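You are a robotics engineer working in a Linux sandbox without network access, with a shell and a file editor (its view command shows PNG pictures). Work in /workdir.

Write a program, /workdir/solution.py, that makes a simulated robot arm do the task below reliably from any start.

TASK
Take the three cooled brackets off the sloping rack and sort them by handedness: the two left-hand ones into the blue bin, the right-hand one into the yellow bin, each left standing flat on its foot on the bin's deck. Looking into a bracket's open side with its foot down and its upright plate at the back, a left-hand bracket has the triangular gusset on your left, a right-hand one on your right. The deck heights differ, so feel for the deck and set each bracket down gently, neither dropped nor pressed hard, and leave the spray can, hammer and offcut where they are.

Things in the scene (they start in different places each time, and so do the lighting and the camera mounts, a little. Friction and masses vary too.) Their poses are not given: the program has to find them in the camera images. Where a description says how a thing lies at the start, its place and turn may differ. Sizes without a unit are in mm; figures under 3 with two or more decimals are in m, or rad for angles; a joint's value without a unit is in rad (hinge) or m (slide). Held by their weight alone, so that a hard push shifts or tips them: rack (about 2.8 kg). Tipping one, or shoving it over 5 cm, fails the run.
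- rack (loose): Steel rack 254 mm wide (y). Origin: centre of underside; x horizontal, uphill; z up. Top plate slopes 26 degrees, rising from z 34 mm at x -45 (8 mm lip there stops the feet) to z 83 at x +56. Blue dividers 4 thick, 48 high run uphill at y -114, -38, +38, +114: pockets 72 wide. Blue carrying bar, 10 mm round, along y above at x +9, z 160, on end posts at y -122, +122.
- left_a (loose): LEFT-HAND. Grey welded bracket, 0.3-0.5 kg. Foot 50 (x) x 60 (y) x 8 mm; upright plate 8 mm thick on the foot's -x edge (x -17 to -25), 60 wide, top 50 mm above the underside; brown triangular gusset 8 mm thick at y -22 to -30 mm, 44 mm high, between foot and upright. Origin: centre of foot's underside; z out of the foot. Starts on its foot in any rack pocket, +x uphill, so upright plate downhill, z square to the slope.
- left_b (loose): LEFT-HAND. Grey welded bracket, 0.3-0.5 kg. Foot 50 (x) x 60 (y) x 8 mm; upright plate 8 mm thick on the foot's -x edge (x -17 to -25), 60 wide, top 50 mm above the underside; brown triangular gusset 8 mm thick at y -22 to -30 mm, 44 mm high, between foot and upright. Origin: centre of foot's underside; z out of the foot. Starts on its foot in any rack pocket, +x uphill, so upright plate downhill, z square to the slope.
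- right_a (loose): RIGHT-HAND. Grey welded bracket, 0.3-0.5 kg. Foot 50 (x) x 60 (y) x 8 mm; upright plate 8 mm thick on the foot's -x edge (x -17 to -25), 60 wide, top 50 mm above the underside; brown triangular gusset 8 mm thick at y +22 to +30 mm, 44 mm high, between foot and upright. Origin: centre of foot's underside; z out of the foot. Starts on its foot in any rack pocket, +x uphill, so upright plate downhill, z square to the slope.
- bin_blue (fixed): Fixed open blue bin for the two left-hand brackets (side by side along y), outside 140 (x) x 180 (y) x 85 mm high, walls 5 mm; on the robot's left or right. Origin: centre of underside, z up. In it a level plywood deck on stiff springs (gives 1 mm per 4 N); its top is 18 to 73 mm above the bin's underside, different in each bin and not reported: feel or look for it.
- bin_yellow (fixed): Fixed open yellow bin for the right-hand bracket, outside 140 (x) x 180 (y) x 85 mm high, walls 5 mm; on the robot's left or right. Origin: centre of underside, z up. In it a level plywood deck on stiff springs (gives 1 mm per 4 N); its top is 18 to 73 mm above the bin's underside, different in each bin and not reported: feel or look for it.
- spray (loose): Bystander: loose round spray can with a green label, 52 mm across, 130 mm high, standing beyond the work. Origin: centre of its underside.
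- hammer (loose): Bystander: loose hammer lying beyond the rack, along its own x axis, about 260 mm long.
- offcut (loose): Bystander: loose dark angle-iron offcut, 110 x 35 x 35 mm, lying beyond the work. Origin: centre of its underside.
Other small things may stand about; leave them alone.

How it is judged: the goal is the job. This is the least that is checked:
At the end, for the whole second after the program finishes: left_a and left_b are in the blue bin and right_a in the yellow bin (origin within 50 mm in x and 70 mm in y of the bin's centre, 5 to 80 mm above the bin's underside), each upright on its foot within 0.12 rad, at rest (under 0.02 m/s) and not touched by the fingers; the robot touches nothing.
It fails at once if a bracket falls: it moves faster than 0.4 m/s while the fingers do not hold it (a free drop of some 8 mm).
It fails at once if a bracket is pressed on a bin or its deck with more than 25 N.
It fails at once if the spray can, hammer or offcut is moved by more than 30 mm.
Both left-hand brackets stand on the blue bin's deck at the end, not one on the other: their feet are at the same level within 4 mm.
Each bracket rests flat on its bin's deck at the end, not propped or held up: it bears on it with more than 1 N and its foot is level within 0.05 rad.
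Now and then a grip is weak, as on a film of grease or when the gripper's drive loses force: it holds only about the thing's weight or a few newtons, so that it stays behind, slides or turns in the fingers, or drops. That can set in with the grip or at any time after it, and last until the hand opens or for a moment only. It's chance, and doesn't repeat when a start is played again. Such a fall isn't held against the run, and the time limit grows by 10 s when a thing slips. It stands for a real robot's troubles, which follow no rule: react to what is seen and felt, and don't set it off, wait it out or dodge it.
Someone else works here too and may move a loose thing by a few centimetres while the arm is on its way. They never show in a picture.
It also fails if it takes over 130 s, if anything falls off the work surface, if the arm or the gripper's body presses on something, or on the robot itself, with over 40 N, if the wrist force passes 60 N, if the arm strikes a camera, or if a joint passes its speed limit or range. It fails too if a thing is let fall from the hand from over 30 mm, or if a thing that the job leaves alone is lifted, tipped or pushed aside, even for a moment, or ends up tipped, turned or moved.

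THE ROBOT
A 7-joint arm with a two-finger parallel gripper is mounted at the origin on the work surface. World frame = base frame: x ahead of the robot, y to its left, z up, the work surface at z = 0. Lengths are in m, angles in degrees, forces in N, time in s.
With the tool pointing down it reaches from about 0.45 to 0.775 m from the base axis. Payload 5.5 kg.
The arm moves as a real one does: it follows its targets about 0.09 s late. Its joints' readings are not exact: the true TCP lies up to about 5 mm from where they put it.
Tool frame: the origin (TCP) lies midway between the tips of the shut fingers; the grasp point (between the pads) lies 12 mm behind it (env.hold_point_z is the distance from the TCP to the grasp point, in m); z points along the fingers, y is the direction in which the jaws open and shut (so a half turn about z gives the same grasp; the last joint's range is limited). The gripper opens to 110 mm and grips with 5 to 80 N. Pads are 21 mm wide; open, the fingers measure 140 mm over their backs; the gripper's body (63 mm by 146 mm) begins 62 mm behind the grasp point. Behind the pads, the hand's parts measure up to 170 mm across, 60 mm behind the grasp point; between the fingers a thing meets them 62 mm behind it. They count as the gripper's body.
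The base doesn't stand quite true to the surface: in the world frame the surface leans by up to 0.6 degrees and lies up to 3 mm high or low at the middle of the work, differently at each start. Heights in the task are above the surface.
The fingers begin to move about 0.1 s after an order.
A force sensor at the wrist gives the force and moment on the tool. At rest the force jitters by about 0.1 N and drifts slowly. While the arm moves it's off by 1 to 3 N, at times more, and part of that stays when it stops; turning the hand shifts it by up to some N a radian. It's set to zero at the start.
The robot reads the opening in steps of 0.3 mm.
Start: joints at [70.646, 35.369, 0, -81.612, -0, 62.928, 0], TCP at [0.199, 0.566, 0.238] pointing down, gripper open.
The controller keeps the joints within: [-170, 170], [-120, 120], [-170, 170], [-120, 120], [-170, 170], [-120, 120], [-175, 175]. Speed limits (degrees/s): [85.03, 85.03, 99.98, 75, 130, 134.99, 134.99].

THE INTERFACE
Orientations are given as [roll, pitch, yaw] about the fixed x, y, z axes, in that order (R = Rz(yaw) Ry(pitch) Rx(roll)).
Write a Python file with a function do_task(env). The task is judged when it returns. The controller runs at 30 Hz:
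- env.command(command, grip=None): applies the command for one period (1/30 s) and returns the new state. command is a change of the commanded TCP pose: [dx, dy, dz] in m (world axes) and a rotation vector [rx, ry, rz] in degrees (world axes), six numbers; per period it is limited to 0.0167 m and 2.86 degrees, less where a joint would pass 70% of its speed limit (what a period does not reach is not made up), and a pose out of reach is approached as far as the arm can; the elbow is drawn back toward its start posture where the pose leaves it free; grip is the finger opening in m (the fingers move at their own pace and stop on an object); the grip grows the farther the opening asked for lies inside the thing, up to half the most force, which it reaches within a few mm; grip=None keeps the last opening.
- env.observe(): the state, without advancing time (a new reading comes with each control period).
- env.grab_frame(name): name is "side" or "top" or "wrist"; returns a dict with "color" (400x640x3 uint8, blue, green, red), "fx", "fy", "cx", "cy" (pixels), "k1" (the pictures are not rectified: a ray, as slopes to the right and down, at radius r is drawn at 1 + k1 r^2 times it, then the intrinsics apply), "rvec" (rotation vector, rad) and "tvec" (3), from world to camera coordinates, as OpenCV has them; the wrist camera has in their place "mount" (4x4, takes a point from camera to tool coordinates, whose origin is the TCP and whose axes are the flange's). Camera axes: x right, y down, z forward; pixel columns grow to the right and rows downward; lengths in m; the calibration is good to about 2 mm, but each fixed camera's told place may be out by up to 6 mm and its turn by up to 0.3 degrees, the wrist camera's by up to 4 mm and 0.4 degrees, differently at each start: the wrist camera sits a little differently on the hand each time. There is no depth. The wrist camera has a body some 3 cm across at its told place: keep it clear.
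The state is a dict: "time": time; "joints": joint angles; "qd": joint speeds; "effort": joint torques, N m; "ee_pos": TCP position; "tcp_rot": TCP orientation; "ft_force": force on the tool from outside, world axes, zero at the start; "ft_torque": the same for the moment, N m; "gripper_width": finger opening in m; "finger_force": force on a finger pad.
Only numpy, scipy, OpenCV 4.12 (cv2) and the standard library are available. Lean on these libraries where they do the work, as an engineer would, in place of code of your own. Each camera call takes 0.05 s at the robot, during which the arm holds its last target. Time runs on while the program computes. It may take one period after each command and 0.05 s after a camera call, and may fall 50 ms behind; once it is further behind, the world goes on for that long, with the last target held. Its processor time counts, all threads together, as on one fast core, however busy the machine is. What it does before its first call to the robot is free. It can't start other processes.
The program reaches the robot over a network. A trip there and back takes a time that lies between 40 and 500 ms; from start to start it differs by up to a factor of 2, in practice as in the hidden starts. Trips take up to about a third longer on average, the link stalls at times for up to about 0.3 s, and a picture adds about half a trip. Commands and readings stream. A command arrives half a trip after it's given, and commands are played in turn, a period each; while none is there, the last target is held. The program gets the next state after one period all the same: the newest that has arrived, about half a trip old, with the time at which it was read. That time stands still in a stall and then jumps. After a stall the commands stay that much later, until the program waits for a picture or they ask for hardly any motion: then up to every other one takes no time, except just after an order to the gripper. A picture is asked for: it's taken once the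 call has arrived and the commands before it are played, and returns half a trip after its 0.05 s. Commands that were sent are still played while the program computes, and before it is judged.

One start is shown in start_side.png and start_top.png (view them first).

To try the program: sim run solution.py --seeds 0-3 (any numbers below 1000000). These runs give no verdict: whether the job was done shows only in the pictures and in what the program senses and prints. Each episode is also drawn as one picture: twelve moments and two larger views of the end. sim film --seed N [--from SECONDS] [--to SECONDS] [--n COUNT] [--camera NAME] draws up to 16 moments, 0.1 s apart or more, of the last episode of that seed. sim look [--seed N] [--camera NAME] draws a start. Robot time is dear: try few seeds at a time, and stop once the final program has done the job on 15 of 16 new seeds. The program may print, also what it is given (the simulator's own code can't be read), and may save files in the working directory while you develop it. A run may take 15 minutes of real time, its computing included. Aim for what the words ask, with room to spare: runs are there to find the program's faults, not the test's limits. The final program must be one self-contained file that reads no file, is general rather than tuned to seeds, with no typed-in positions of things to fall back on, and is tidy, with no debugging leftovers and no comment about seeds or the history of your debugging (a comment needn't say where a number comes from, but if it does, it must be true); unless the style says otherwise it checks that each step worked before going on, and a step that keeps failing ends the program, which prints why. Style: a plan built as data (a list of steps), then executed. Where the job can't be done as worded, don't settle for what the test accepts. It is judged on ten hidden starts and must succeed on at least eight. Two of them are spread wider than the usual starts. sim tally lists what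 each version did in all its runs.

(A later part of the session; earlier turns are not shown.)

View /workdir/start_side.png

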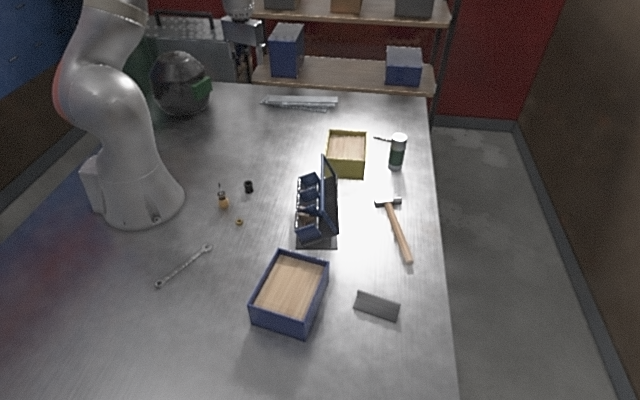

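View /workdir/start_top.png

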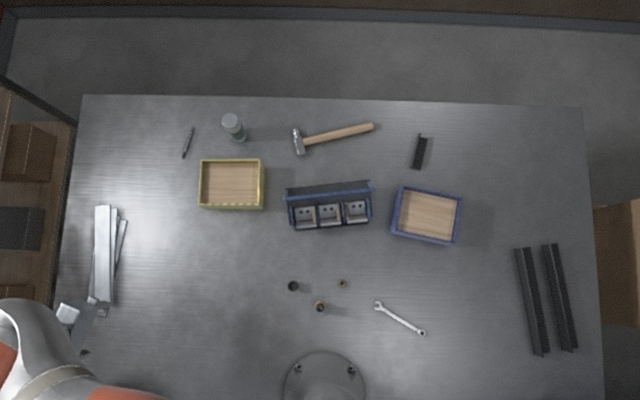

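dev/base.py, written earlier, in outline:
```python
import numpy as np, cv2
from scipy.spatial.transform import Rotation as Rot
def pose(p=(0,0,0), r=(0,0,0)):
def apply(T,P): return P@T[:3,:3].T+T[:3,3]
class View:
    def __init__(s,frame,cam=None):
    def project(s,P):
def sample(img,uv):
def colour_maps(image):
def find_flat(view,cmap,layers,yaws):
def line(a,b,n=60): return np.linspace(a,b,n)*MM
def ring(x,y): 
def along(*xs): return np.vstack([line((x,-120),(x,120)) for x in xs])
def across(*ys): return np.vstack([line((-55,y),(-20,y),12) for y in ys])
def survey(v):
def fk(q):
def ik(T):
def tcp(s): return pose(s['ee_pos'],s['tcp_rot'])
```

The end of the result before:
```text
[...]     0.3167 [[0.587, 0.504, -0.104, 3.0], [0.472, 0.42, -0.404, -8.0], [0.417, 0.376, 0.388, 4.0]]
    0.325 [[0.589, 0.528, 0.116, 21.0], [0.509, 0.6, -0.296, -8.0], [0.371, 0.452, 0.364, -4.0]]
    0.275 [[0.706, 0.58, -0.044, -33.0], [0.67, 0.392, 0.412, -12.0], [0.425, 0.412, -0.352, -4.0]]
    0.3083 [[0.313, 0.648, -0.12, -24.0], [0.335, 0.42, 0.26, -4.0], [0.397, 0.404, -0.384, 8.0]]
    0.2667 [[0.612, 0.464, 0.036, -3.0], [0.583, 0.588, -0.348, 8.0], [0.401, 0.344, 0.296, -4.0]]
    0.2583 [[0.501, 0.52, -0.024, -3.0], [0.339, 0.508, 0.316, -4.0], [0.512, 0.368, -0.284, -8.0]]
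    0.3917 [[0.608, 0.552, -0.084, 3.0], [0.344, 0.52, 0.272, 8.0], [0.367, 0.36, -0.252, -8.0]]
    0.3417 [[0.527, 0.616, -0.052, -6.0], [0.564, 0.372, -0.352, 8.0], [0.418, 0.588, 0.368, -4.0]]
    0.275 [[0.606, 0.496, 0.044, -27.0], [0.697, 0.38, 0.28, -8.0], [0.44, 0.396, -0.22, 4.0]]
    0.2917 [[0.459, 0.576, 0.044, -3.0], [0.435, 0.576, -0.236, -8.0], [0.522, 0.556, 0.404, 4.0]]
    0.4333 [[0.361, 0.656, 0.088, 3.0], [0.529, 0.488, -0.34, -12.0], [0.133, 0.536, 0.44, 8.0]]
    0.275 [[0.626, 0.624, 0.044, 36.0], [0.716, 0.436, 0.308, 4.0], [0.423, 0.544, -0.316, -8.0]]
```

```bash
cd /workdir && cat dev/base.py > dev/probe2.py; cat >> dev/probe2.py <<'E'
import pickle
class Arm:
    def __init__(s,env): s.env=env; s.s=env.observe(); s.cmd=tcp(s.s); s.log=[]; s.shots=[]
    def step(s,T=None,grip=None):
        T=s.cmd if T is None else T
        d=np.r_[T[:3,3]-s.cmd[:3,3],Rot.from_matrix(T[:3,:3]@s.cmd[:3,:3].T).as_rotvec(degrees=True)]
        s.s=s.env.command(d,grip=grip); s.cmd=T; s.log.append((T,s.s))
    def goto(s,T,grip=None):
        a,b=ik(s.cmd),ik(T); print('goto',np.round(b,1))
        n=int(30*max(0.6,np.max(abs(b-a)/VMAX)/0.45*1.57))
        for i in range(1,n+1): s.step(fk(a+(b-a)*(1-np.cos(np.pi*i/n))/2),grip)
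        for i in range(8): s.step()
    def look(s):
        f=s.env.grab_frame('wrist'); s.s=s.env.observe(); T=tcp(s.s)
        print(' at',s.s['time'],np.round(s.s['joints'],1),'err',np.round((T-s.cmd)[:3,3]*1e3,1),np.round(Rot.from_matrix(T[:3,:3]@s.cmd[:3,:3].T).as_rotvec(degrees=True),2),'qd',abs(s.s['qd']).max().round(2),'F',s.s['ft_force'].round(2),'fk',np.round((fk(s.s['joints'])-T)[:3,3]*1e3,2))
        s.shots.append((f,s.s)); s.cmd=T
def do_task(env):
    arm=Arm(env); f=env.grab_frame('top'); r=survey(View(f))
    R,B,Y=[pose((x,y,0),(0,0,a)) for _,x,y,a in r]
    arm.look()
    arm.goto(Y@pose((-0.02,0.025,0.2),(180,0,180)),0.11); arm.look()
    arm.goto(R@pose((-0.05,0.025,0.23),(180,0,180))); arm.look()
    Bk=R@pose((-0.0225,0.076,0.045),(0,-26,0))
    for phi,h in ((25,0.12),(30,0.085)):
        arm.goto(Bk@pose((-0.021,0,h),(-phi,0,0))@pose(r=(180,0,-90)),0.03); arm.look()
    sd=env.grab_frame('side')
    arm.goto(R@pose((-0.05,0.1,0.23),(180,0,180+70)),0.008); arm.look()
    arm.goto(B@pose((-0.02,0.025,0.2),(180,0,180)),0.06); arm.look()
    pickle.dump(dict(top=f,side=sd,r=r,shots=arm.shots,log=arm.log),open('/workdir/dev/p2.pkl','wb'))
E
cd dev; python3 -c "
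from base import *
R=pose((.504,.012,0),(0,0,-27));Bk=R@pose((-0.0225,0.076,0.045),(0,-26,0))
for phi,h in ((25,0.12),(30,0.085)):
  for a in (90,-90): print(ik(Bk@pose((-0.021,0,h),(-phi,0,0))@pose(r=(180,0,a))).round(1))
print(ik(R@pose((-0.05,0.025,0.23),(180,0,180))),ik(R@pose((-0.05,0.1,0.23),(180,0,250))))"
```

```text
[  34.4   37.3    0.  -105.6  -40.9   57.2 -173.8]
[  34.4   37.3    0.  -105.6  -40.9   57.2    6.2]
[  33.6   44.5    0.  -100.3  -41.4   60.5 -173.1]
[  33.6   44.5    0.  -100.3  -41.4   60.5    6.9]
[ 6.90020345e+00  2.13043442e+01  0.00000000e+00 -1.05172429e+02
  9.54166404e-15  5.35232268e+01  3.39002034e+01] [ 1.37783170e+01  2.64899389e+01  0.00000000e+00 -9.72906003e+01
  6.36110936e-15  5.62194608e+01 -2.92216830e+01]
```

```bash
cd /workdir; sim run dev/probe2.py --seeds 0; cd dev; python3 -c "
from base import *
import pickle
d=pickle.load(open('p2.pkl','rb'))
im=[f['color'] for f,s in d['shots']]
cv2.imwrite('/tmp/z.png',np.vstack([np.hstack([im[1],im[6]]),np.hstack([im[3],im[4]]),np.hstack([im[5],d['side']['color']])]))
cv2.imwrite('/tmp/y.png',cv2.resize(im[2],None,fx=2.5,fy=2.5,interpolation=cv2.INTER_CUBIC))
for T,s in d['log'][::8]: print(round(s['time'],2),s['joints'].round(1),s['ft_force'].round(1))"
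```

View /tmp/z.png

View /tmp/y.png

```text
seed 0: ran (16.32 s, 0.34 s of it while the program computed)
  peaks (forces smoothed over 0.04 s; joint_speed as a share of its limit): {'wrist_N': 2.45, 'joint_speed': 0.48}
  printed:
     at 1.3833 [ 70.6  35.4  -0.  -81.6  -0.   62.9  -0. ] err [-0. -0. -0.] [-0. -0.  0.] qd 0.02 F [-0.05 -0.01 -0.01] fk [0. 0. 0.]
    goto [ 40.1  30.6   0.  -95.9   0.   53.5  52.1]
     at 3.6167 [ 51.3  31.4 -15.2 -95.9   9.7  54.   41.4] err [ 0. -0.  0.] [ 0.   -0.    3.14] qd 0.19 F [ 0.55 -0.67 -0.  ] fk [ 0. -0.  0.]
    goto [   6.9   21.3    0.  -105.2    0.    53.5   33.9]
     at 5.8333 [  20.3   22.   -16.5 -105.2    7.6   53.9   27.4] err [-0. -0. -0.] [-0.  0. -0.] qd 0.1 F [ 0.76 -1.05 -0.04] fk [ 0. -0.  0.]
    goto [  34.4   37.3    0.  -105.6  -40.9   57.2    6.2]
     at 7.8333 [  38.5   37.1   -9.7 -103.4  -27.    54.9    7.9] err [-0.  0.  0.] [  6.35  -3.2  -14.88] qd 0.06 F [ 0.5  -0.34 -0.2 ] fk [ 0. -0.  0.]
    goto [  33.6   44.5    0.  -100.3  -41.4   60.5    6.9]
     at 9.3417 [  42.4   45.1  -11.7 -100.3  -33.2   56.6    0.8] err [-0.  0. -0.] [-0.  0.  0.] qd 0.07 F [ 0.16 -0.24 -0.31] fk [ 0. -0.  0.]
    goto [ 13.8  26.5   0.  -97.3   0.   56.2 -29.2]
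     at 11.95 [ 13.8  26.5  -0.  -97.3   0.   56.2 -29.2] err [-0. -0. -0.] [ 0.  0. -0.] qd 0.04 F [ 0.45 -0.11 -0.19] fk [ 0. -0.  0.]
    goto [-34.8  45.4   0.  -70.    0.   64.6 -38.8]
     at 14.8083 [-30.4  45.6  -7.8 -70.    6.1  64.8 -42.4] err [-0. -0.  0.] [-0.  0. -0.] qd 0.09 F [ 0.94 -0.46  0.13] fk [ 0. -0.  0.]
seed 0 drawn, picture: /workdir/pics/film_16_0.png
1 run
1.43 [ 70.6  35.4  -0.  -81.6   0.   62.9  -0. ] [-0.  -0.1  0. ]
1.7 [ 70.6  35.4  -0.  -81.6  -0.   62.9  -0. ] [ 0. -0. -0.]
1.97 [ 70.4  35.3  -0.4 -81.9   0.3  62.8   0.8] [-0.8  0.4 -0. ]
2.22 [ 68.   34.7  -3.2 -83.9   2.1  61.5   6.8] [-2.8  0.6  0.8]
2.49 [ 63.1  33.5  -8.5 -87.9   5.5  58.9  18. ] [-0.8  0.7 -0.6]
2.76 [ 57.7  32.4 -13.6 -92.3   8.7  56.3  29.1] [ 3.   0.9 -1.7]
3.65 [ 51.3  31.4 -15.2 -95.9   9.7  54.   41.4] [ 0.6 -0.7 -0. ]
3.92 [ 51.3  31.4 -15.2 -95.9   9.7  54.   41.4] [ 0.6 -0.7 -0. ]
4.18 [ 50.5  31.2 -14.8 -96.1   9.4  54.   41.4] [ 0.5 -0.5 -0.1]
4.46 [ 45.5  29.7 -14.8 -97.5   9.   53.9  39.2] [ 1.4  1.6 -1.3]
4.72 [  37.7   27.3  -16.  -100.     9.    54.    35. ] [ 0.7 -1.5  0.1]
4.98 [  29.2   24.6  -17.5 -102.8    8.9   54.    30.3] [ 2.6 -2.1  1. ]
5.88 [  20.3   22.   -16.5 -105.2    7.6   53.9   27.4] [ 0.7 -1.1  0. ]
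6.15 [  20.3   22.   -16.5 -105.2    7.6   53.9   27.4] [ 0.8 -1.1 -0.1]
6.4 [  20.3   22.3  -16.  -105.2    6.7   53.9   27.1] [ 0.7 -2.1  0.6]
6.68 [  23.8   25.6  -13.2 -105.4   -2.5   53.6   21.9] [ 2.8 -1.5  1.4]
6.95 [  29.5   30.6  -10.8 -105.4  -13.4   53.2   16.3] [ 0.2 -0.8  0.2]
7.22 [  35.8   35.5   -9.4 -103.9  -23.8   54.4   10.5] [-0.1  1.6 -1.1]
8.09 [  38.5   37.1   -9.7 -103.4  -27.    54.9    7.9] [ 0.6 -0.3 -0.2]
8.38 [  38.7   37.5   -9.8 -103.3  -27.3   55.     7.5] [ 0.1 -1.4  0.9]
8.63 [  40.2   41.4  -10.3 -101.7  -30.7   56.     4.3] [ 0.7 -1.7 -1.2]
10.14 [  42.4   45.1  -11.7 -100.3  -33.2   56.6    0.8] [ 0.  -0.3 -0.3]
10.43 [  42.3   45.1  -11.7 -100.3  -33.1   56.6    0.8] [ 0.2 -0.1 -0.7]
10.69 [ 38.7  42.5 -10.4 -99.9 -28.6  57.   -3.4] [ 0.9 -0.2 -0.4]
10.96 [ 29.1  36.2  -6.4 -98.9 -18.   57.5 -13.2] [ 1.6 -0.2 -1.3]
11.22 [ 19.3  30.   -2.2 -97.9  -6.7  56.9 -23.3] [-0.5  0.4 -0.9]
12.11 [ 13.8  26.5  -0.  -97.3   0.   56.2 -29.2] [ 0.5 -0.1 -0.1]
12.38 [ 13.8  26.5  -0.  -97.3   0.   56.2 -29.2] [ 0.2  0.3 -0.3]
12.65 [ 12.5  27.2  -0.6 -96.3   0.3  56.5 -29.8] [-0.2  1.5  0.4]
12.91 [  8.2  29.3  -2.2 -93.3   1.3  57.5 -31.6] [ 0.3  0.9 -0.6]
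13.18 [  1.1  32.7  -4.4 -88.4   2.8  59.  -34.4] [1.2 0.8 1.1]
13.43 [ -7.5  36.6  -6.5 -82.9   4.5  60.7 -37.4] [0.6 0.5 1.5]
13.71 [-16.6  40.5  -8.2 -77.4   6.   62.5 -40.1] [ 0.1 -0.3 -0.2]
13.98 [-24.5  43.7  -9.  -72.9   6.9  64.  -42.1] [-0.4 -2.   2.1]
```

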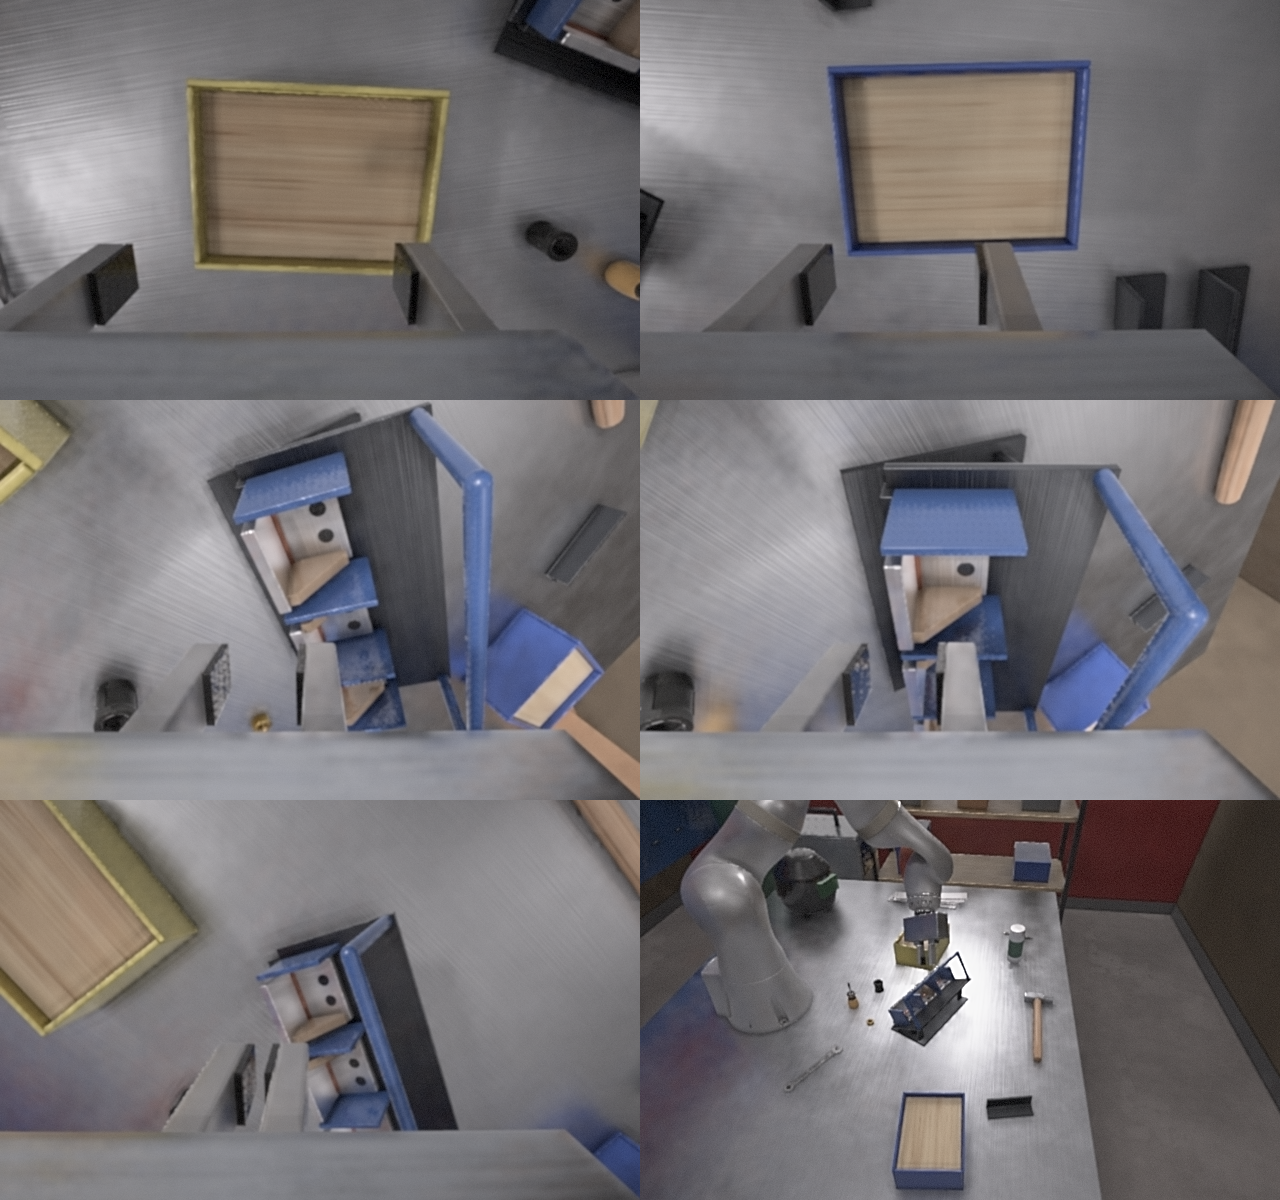

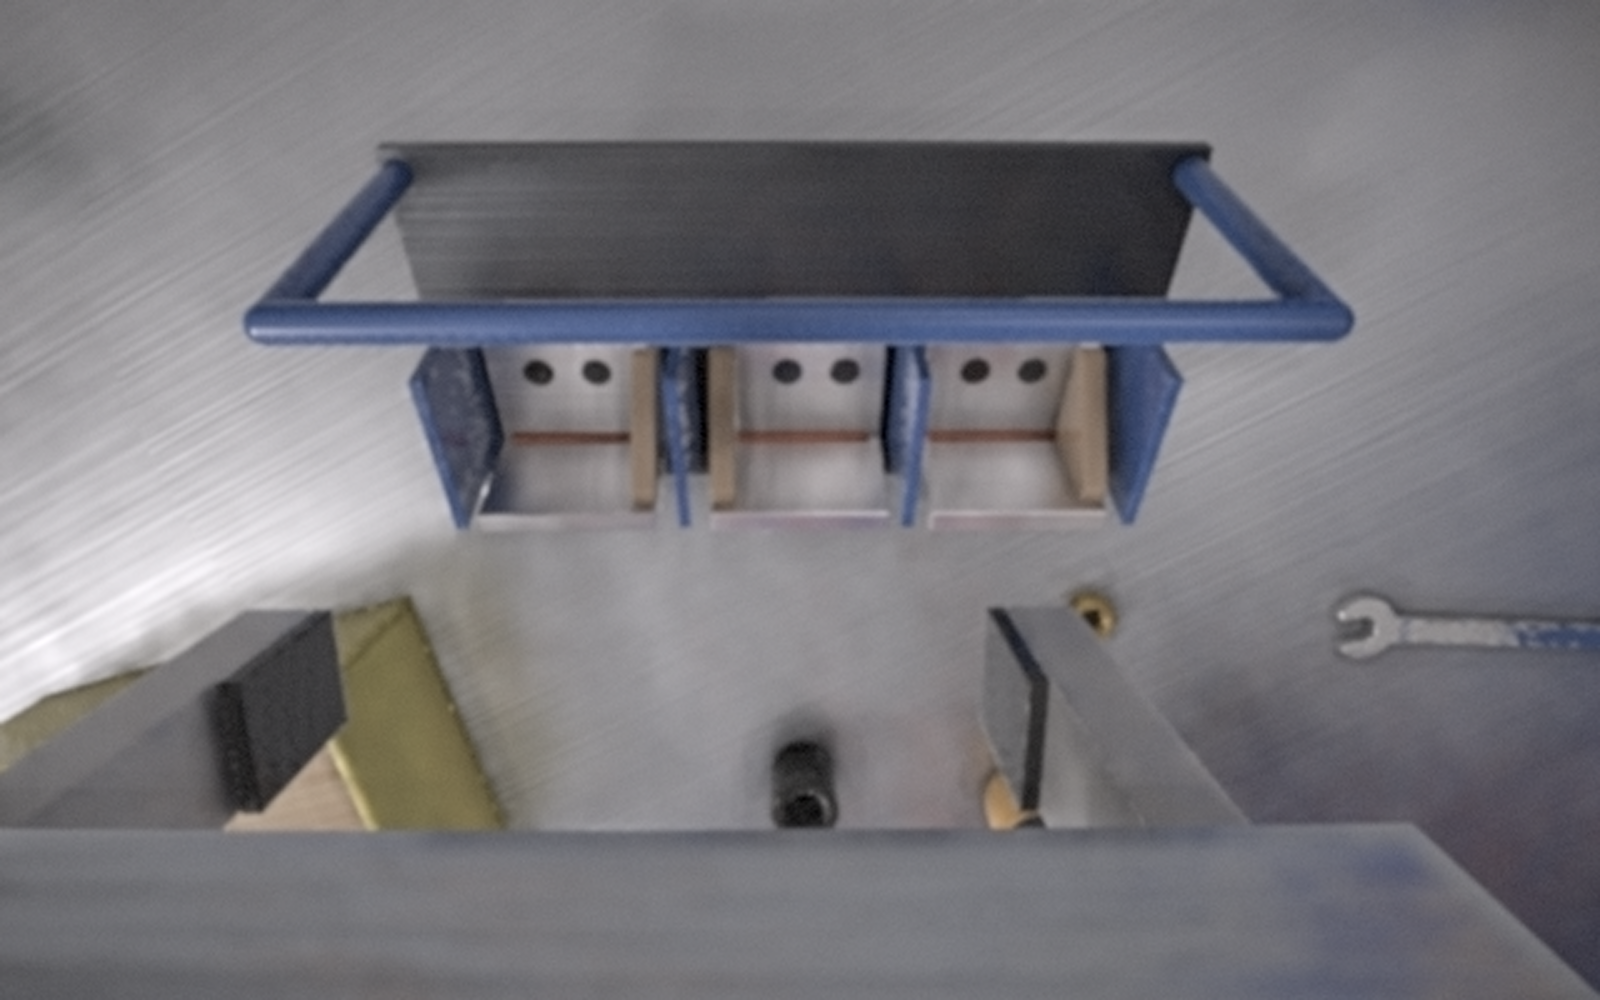

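```bash
cd /workdir/dev && cat > geo.py <<'E'
from base import *
from scipy.spatial import ConvexHull
import itertools
class Solid:
    def __init__(s,verts,paint='',round_=False):
        v=np.asarray(verts,float)*MM; hull=ConvexHull(v); s.verts=v; s.paint=paint
        s.planes=np.unique(hull.equations.round(7),axis=0)
        on=abs(v@s.planes[:,:3].T+s.planes[:,3])<1e-6
        rows=[]
        for i,j in itertools.combinations(range(len(v)),2):
            f=np.flatnonzero(on[i]&on[j]); L=np.linalg.norm(v[j]-v[i])
            if len(f)==2 and L>0.004:
                n=int(L/0.003)+1
                for t in (np.arange(n)+.5)/n:
                    rows.append(np.r_[v[i]+t*(v[j]-v[i]),(v[j]-v[i])/L,s.planes[f[0],:3],s.planes[f[1],:3],round_])
        s.edges=np.array(rows)
def corners(x,y,z): return np.array(list(itertools.product(x,y,z)),float)
def rod(a,b,r):
    a,b=np.array(a,float),np.array(b,float); u=np.linalg.svd([b-a])[2][1:]; t=np.arange(12)*np.pi/6
    c=r*np.c_[np.cos(t),np.sin(t)]@u; return np.vstack([a+c,b+c])
SEAT=pose((-0.0225,0,0.045),(0,-26,0))
def slope(P): return apply(SEAT,np.array(P,float)*MM)/MM
def rack():
    return [Solid(slope(corners((-29,87),(-127,127),(-4,0)))),Solid(slope(corners((-29,-25),(-120,120),(0,8))))]+[
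     Solid(slope(corners((-25,32),(y-2,y+2),(0,48))),'blue') for y in(-114,-38,38,114)]+[
     Solid(rod((9,-122,160),(9,122,160),5),'blue',True)]+[Solid(rod(*slope([(79,y,0),(79,y,90)]),5),'blue',True) for y in(-122,122)]
def bracket(g):
    return [Solid(corners((-25,25),(-30,30),(0,8))),Solid(corners((-25,-17),(-30,30),(8,50))),
      Solid([(x,y*g,z) for y in(22,30) for x,z in((-17,8),(25,8),(-17,44))],'brown')]
def fingers(w):
    w=w/2/MM
    return [Solid(corners((-10.5,10.5),(s*w,s*(w+3)),(-25,0)),'pad') for s in(-1,1)]+[Solid(corners((-10.5,10.5),(s*(w+3),s*(w+15)),(-75,0))) for s in(-1,1)]
def hidden(P,eye,solids):
    h=np.zeros(len(P),bool)
    for so,T in solids:
        Ti=inv(T); a=apply(Ti,P)@so.planes[:,:3].T+so.planes[:,3]+3e-4; b=so.planes[:,:3]@apply(Ti,eye)+so.planes[:,3]+3e-4
        with np.errstate(all='ignore'): t=a/(a-b)
        h|=np.where(a>0,np.where(b>0,2,t),0).max(1)<np.where(b>0,t,1).min(1)
    return h
def outline(model,T,v,others=()):
    E=np.vstack([s.edges for s in model]); eye=v.cam[:3,3]; to=apply(inv(T),eye)-E[:,:3]
    f1=(to*E[:,6:9]).sum(1)>0; f2=(to*E[:,9:12]).sum(1)>0
    E=E[np.where(E[:,12]>0,f1!=f2,f1|f2)]
    E=E[~hidden(apply(T,E[:,:3]),eye,[(s,T) for s in model]+list(others))]
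    return E
def twist(x):
    T=np.eye(4); T[:3,:3]=Rot.from_rotvec(x[3:]).as_matrix(); T[:3,3]=x[:3]; return T
def draw(v,items,k=3,crop=None):
    o=cv2.resize(v.image,None,fx=k,fy=k,interpolation=cv2.INTER_CUBIC)
    allS=[(s,T) for m,T in items for s in m]
    for m,T in items:
        for u in v.project(apply(T,outline(m,T,v,allS)[:,:3])): cv2.circle(o,tuple(np.rint((u+.5)*k-.5).astype(int).tolist()),1,(0,255,0),-1)
    return o if crop is None else o[crop[0]*k:crop[1]*k,crop[2]*k:crop[3]*k]
E
cat > t2.py <<'E'
from geo import *
import pickle
from scipy.optimize import least_squares
d=pickle.load(open('p2.pkl','rb'))
V=[View(f,tcp(s)@f['mount']) for f,s in d['shots']]
o=[draw(V[i],[(fingers(d['shots'][i][1]['gripper_width']),tcp(d['shots'][i][1]))],4,(230,340,0,510)) for i in (0,2,3,6)]
cv2.imwrite('/tmp/y.png',np.vstack(o))
_,x,y,a=d['r'][0]; R=pose((x,y,0),(0,0,a))
# hand-picked: divider top rear corners and bar ends
uv=np.array([(462,522),(685,522),(909,522),(1129,521),(268,324),(1331,317),(380,145),(1209,145)])/2.5
P=np.vstack([slope([(-25,y,48) for y in(114,38,-38,-114)]),[(9,122,160),(9,-122,160)],[(56,127,83),(56,-127,83)]])*MM
r=least_squares(lambda x:(V[2].project(apply(R@twist([*x[:3],0,0,x[3]]),P))-uv).ravel(),np.zeros(4));print(r.x,r.fun.round(1))
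R=R@twist([*r.x[:3],0,0,r.x[3]])
it=[(rack(),R)]+[(bracket(g),R@SEAT@pose((0,y,0))) for g,y in((-1,.076),(1,0),(-1,-.076))]
cv2.imwrite('/tmp/z.png',np.vstack([draw(V[2],it,4,(40,230,80,560)),draw(V[4],it,4,(20,300,120,600))]))
pickle.dump(R,open('R.pkl','wb'))
E
python3 t2.py
```

View /tmp/z.png

View /tmp/y.png

```text
[-0.00896165 -0.00169227  0.00351434  0.00386077] [ 1.1  0.8  0.3  0.5 -0.7  0.2 -0.4  0.3  0.9 -0.7 -1.8  0.5 -1.7 -0.1
  2.7 -1.3]
```

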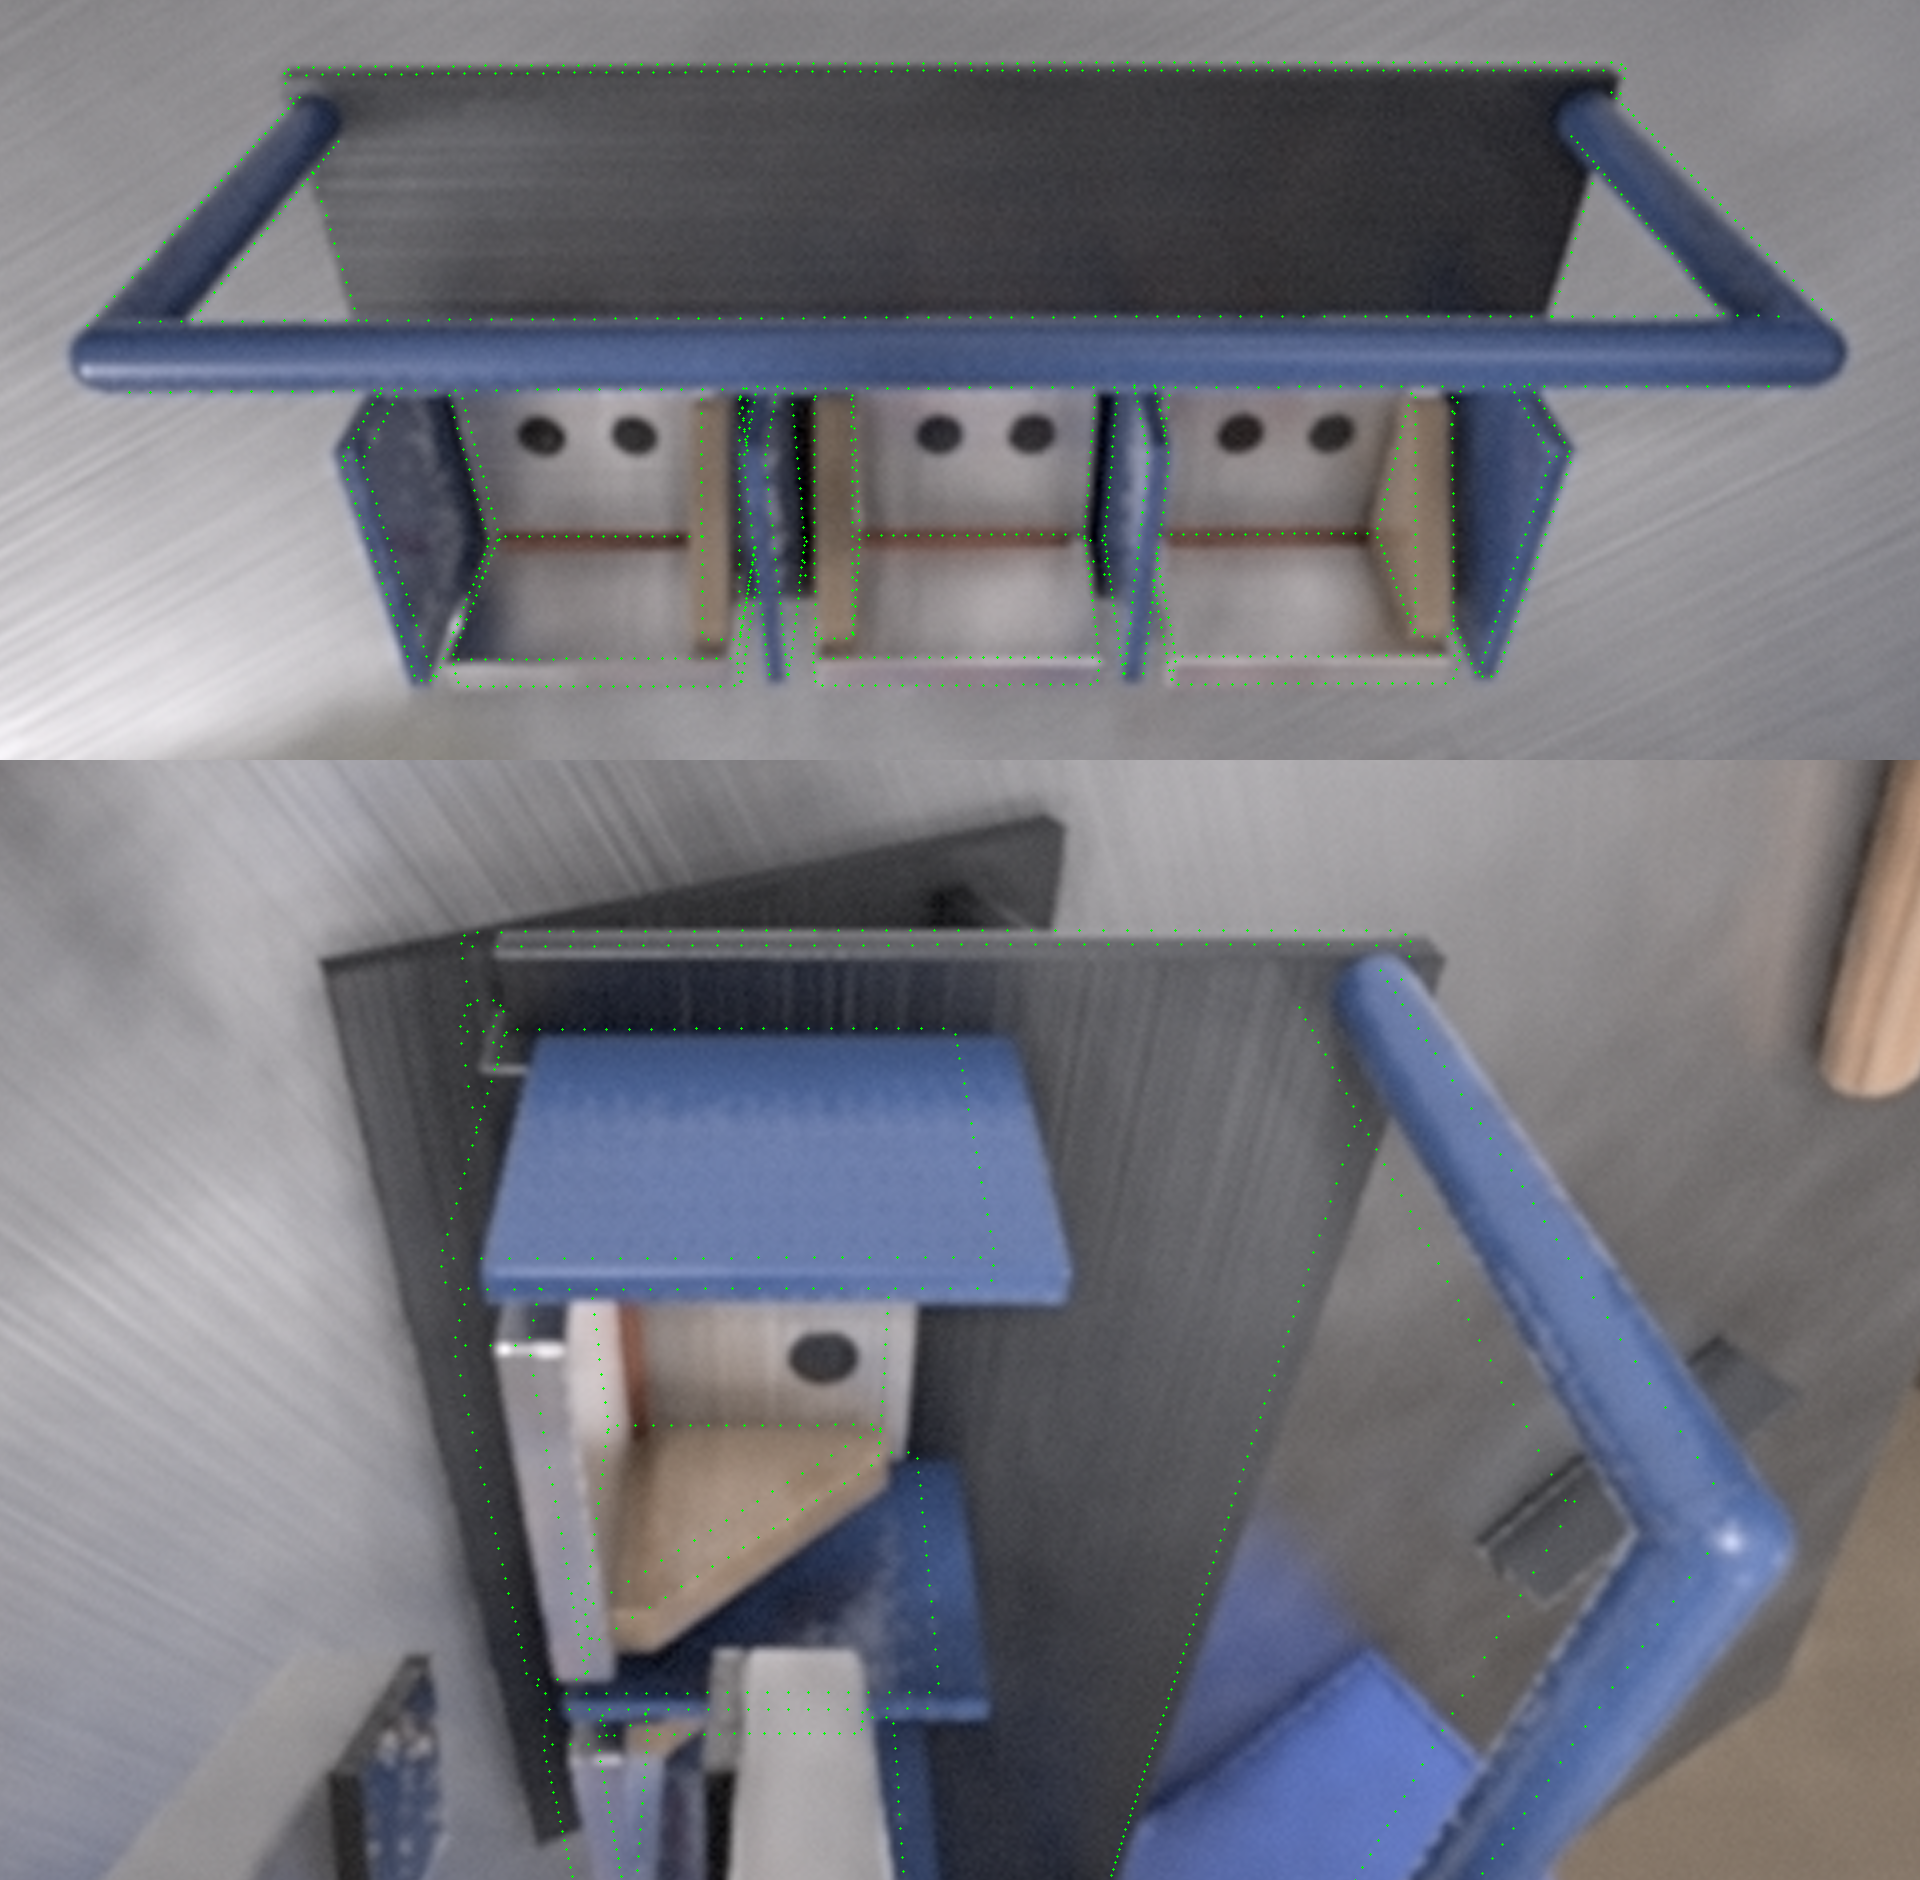

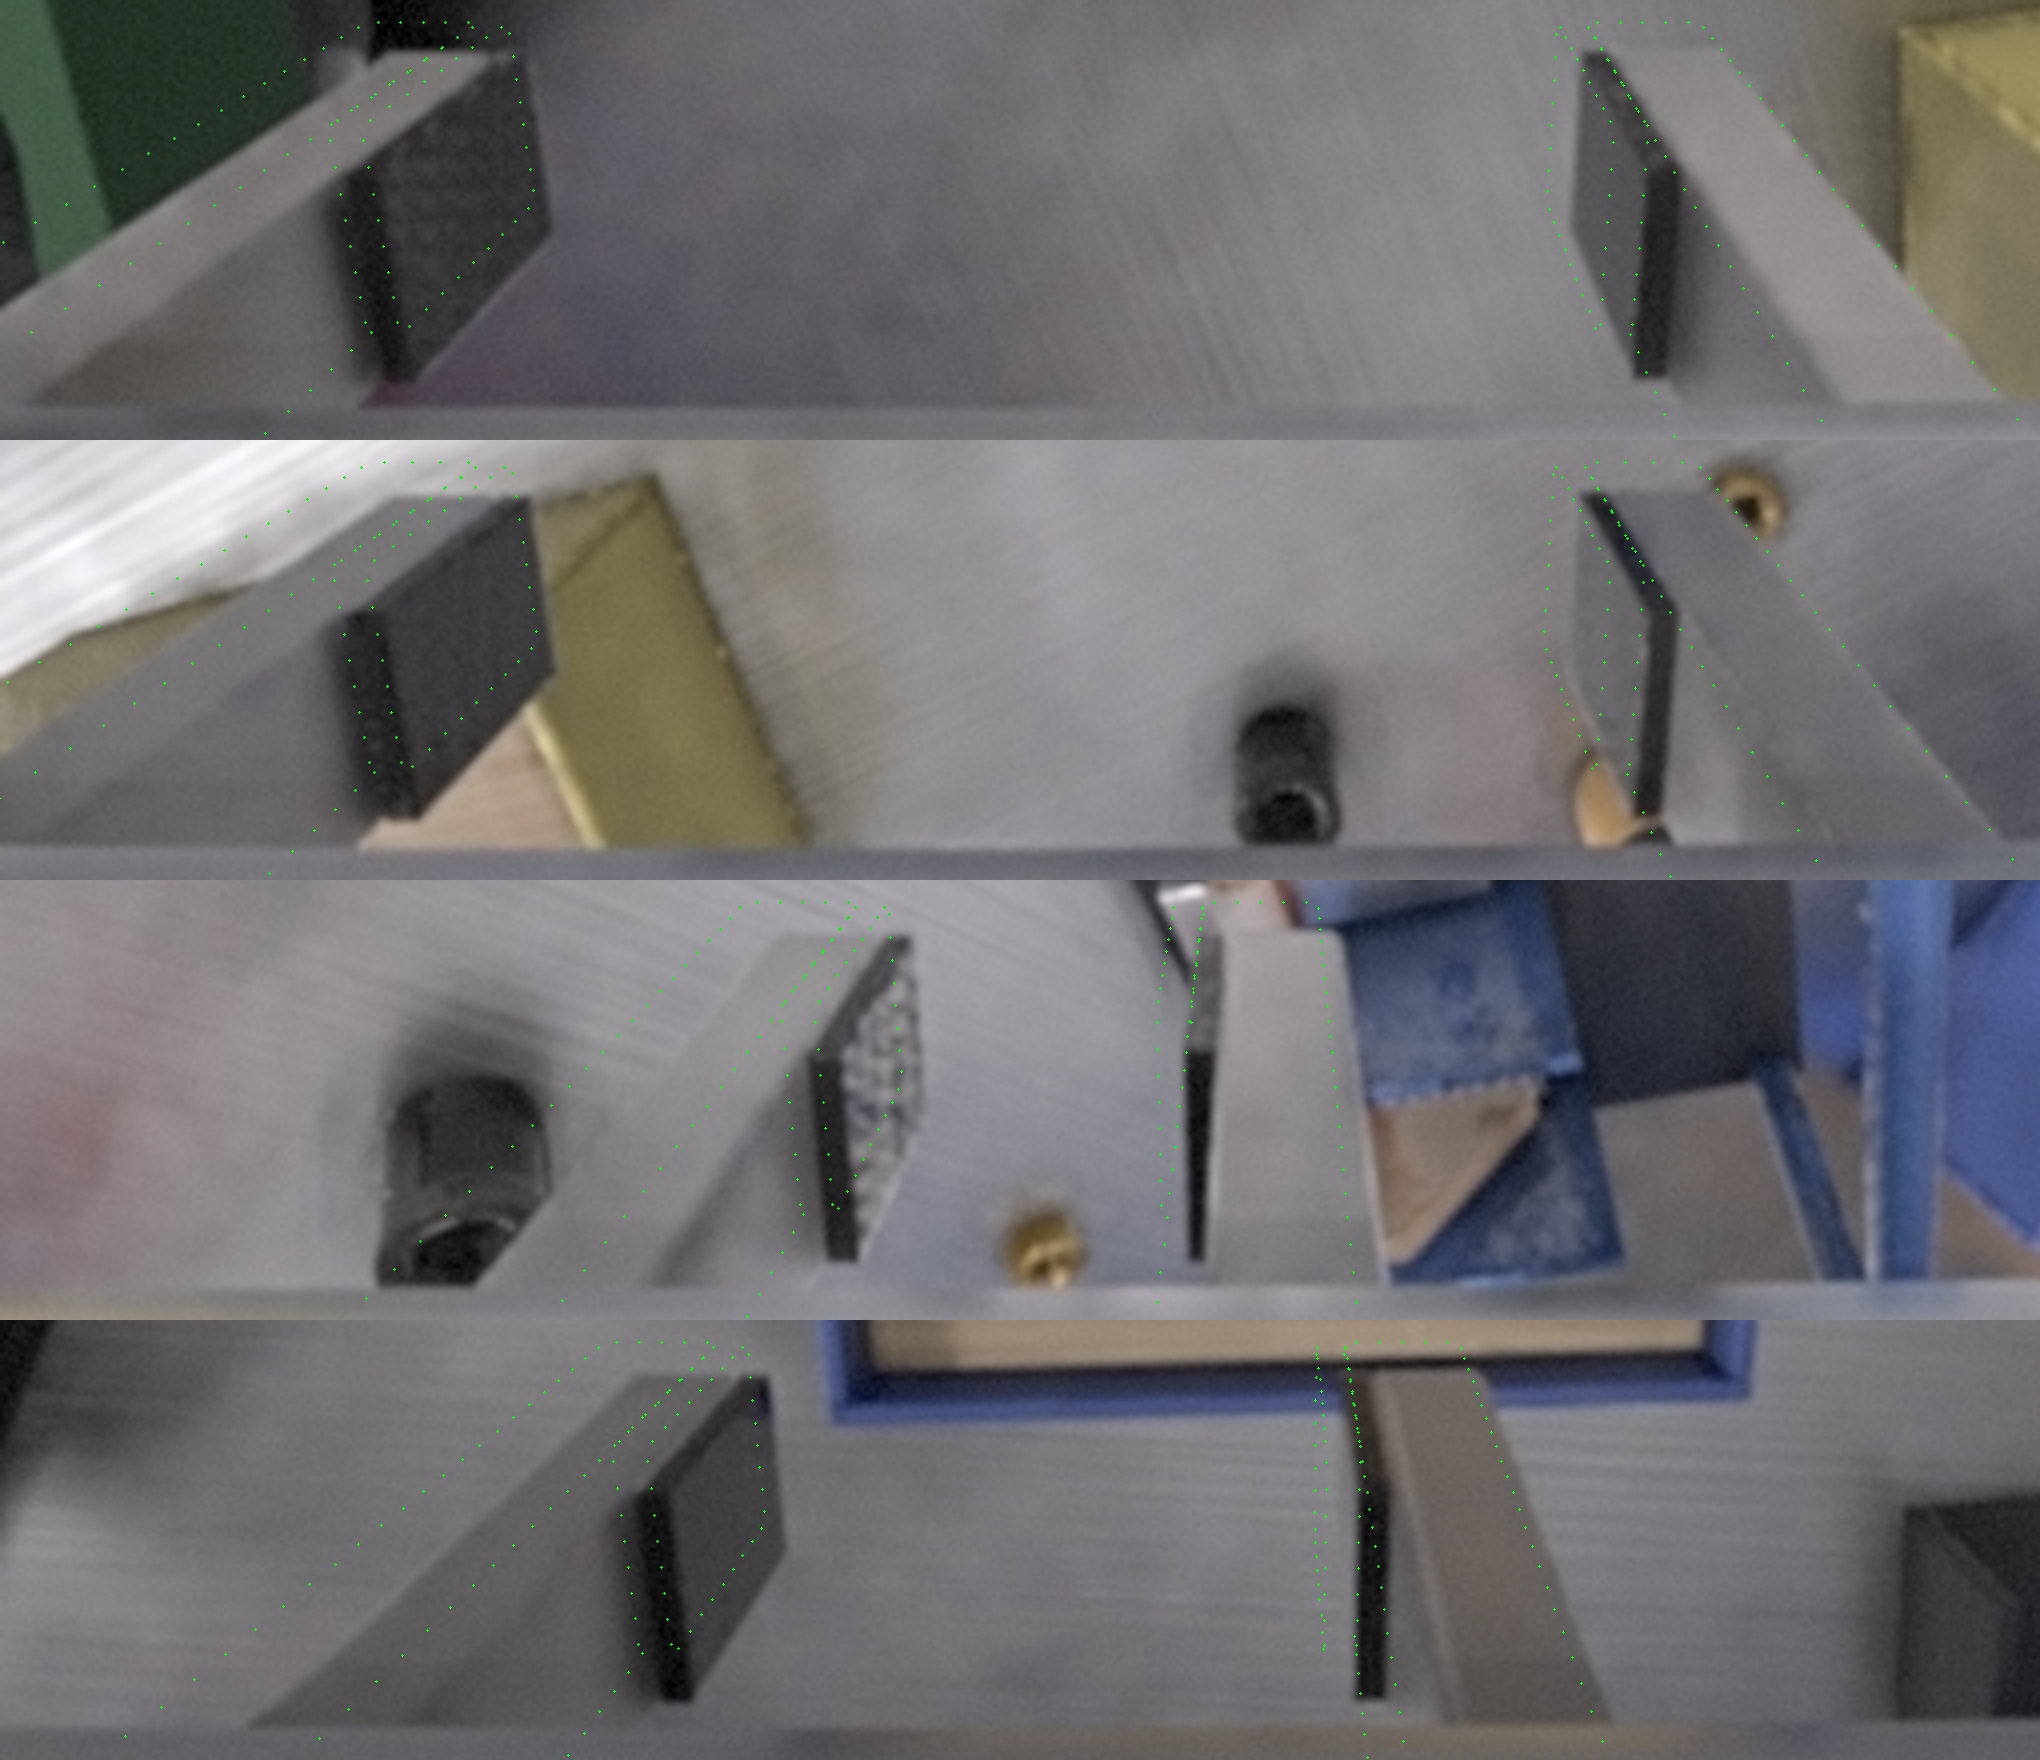

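```bash
cd /workdir/dev && cat > t3.py <<'E'
from geo import *
import pickle
from scipy.optimize import least_squares
d=pickle.load(open('p2.pkl','rb')); S=d['shots']; f=S[0][0]
def px(x,y,row): return ((x+.5)/4-.5,(y-440*row+.5)/4-.5+230)
def res(x):
    L,th,ft,gap=x[6:10]; v=View(f,f['mount']@twist(x[:6])); r=[]
    for row,i,obs in ((0,0,[(1,-1,0,0,515,52),(1,1,0,0,551,230),(1,1,1,0,415,380),(1,-1,1,0,370,168),(1,-1,1,1,340,168),(1,-1,0,2,388,51),(-1,-1,0,0,1582,52),(-1,1,0,0,1572,225),(-1,1,1,0,1636,377),(-1,-1,1,0,1650,168),(-1,1,1,1,1667,377),(-1,-1,0,2,1720,50)]),
      (3,6,[(1,-1,0,0,768,1377),(1,1,0,0,785,1550),(1,1,1,0,692,1700),(1,-1,1,0,665,1492),(1,-1,0,2,635,1377),(-1,-1,0,0,1342,1372),(-1,1,1,0,1356,1698),(-1,1,1,1,1387,1698),(-1,-1,0,2,1483,1372)])):
        w=S[i][1]['gripper_width']/2
        for s,a,b,c,u,vv in obs: r+=list(v.project(np.array([a*x[10],s*(w+gap+[0,th,ft][c]),-b*L]))-px(u,vv,row))
    return np.r_[r,x[:3]/.004*.5,x[3:6]/.004*.5]
r=least_squares(res,np.r_[np.zeros(6),.025,.003,.015,0,.0105]); print((r.x*1e3).round(2),r.fun.round(1))
M=f['mount']@twist(r.x[:6])
V=[View(f,tcp(s)@M) for f,s in S]; R=pickle.load(open('R.pkl','rb'))
p2=lambda x,y:((x+.5)/4-.5+80,(y+.5)/4-.5+40); p4=lambda x,y:((x+.5)/4-.5+120,(y-760+.5)/4-.5+20)
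def res2(x):
    dx0,dx1,hx,hy1,hy2,by,gx,gz,gx2,gz2,px0,px1,hz=x[12:]
    o2=[((dx0,114,48),425,682),((dx0,38,48),777,682),((dx0,-38,48),1132,681),((dx0,-114,48),1487,679),((dx1,116,48),336,452),((dx1,-116,48),1575,448),((px1,127,0),288,76),((px1,-127,0),1617,74),((hx,by+hy1,8),540,436),((hx,by+hy2,8),634,436),((-25,by-30,50),729,686),((gx,by-22,gz),695,650)]
    o4=[((dx0,112,48),487,1303),((dx1,112,48),1066,1302),((dx1,116,0),1012,1040),((dx0,116,0),537,1036),((dx1,36,48),987,1717),((px0,127,0),497,958),((px1,127,0),1445,959),((hx,by+hy2,8),823,1357),((-25,by+30,50),497,1350),((-17,by+30,50),565,1351),((-17,by-30,50),612,1678),((gx,by-30,gz),655,1650),((gx2,by-30,gz2),888,1488),((gx2,by-22,8),885,1428),((25,by-30,8),905,1458)]
    r=[]
    for v,o,p,t in((V[2],o2,p2,x[:6]),(V[4],o4,p4,x[6:12])):
        for P,a,b in o: r+=list(v.project(apply(R@twist(t)@SEAT,np.array(P)*MM))-p(a,b))
    return np.r_[r,x[3:6]*100,x[9:12]*100,hz]
r=least_squares(res2,np.r_[np.zeros(12),-25,35,12,14,-6,76,-12,44,22,12,-25,87,0],x_scale='jac'); print((r.x[:12]*1e3).round(1),r.x[12:].round(1),r.fun.round(1))
E
python3 t3.py
```

```text
[-3.29 -2.89  1.86 -1.31  4.31  1.76 25.82  2.88 14.15 -0.11 10.34] [ 2.1  0.2 -0.2  0.3 -0.7 -0.4  0.7  0.7 -0.   0.7  0.   0.5  0.8 -0.2
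  0.4  1.  -0.2 -0.2  0.6  0.1  0.  -0.2  0.1  0.1 -0.4 -1.  -0.1  0.3
 -0.1 -0.3  0.  -0.3 -1.2 -1.  -0.1 -0.1 -0.3 -0.  -0.1 -0.1 -1.3 -0.2
 -0.4 -0.4  0.2 -0.2  0.5  0.2]
[ 0.2  2.1 -3.5  0.2  6.  -1.   3.  -0.6 -2.5  5.6 -0.5  0.3] [-25.1  35.4  12.   13.3  -7.8  77.5 -12.9  46.1  22.   14.1 -28.8  87.4
   0. ] [ 0.1  0.9  0.4  0.5 -0.1  0.3 -1.   0.3  0.1 -0.4 -0.4 -0.6 -1.1  0.8
  1.2  0.4  0.   0.2  0.6  0.1  1.1  1.1 -0.8 -3.5  0.5  0.1 -0.8  0.1
  0.3 -0.1  0.5  1.   0.2 -0.8 -0.  -0.   0.4 -0.1  0.2 -0.5 -0.9 -0.4
  0.8 -0.7  1.1  0.4 -1.8  1.6 -0.4  0.   0.4 -1.  -0.5  0.6  0.   0.6
 -0.1  0.6 -0.1  0.   0. ]
```

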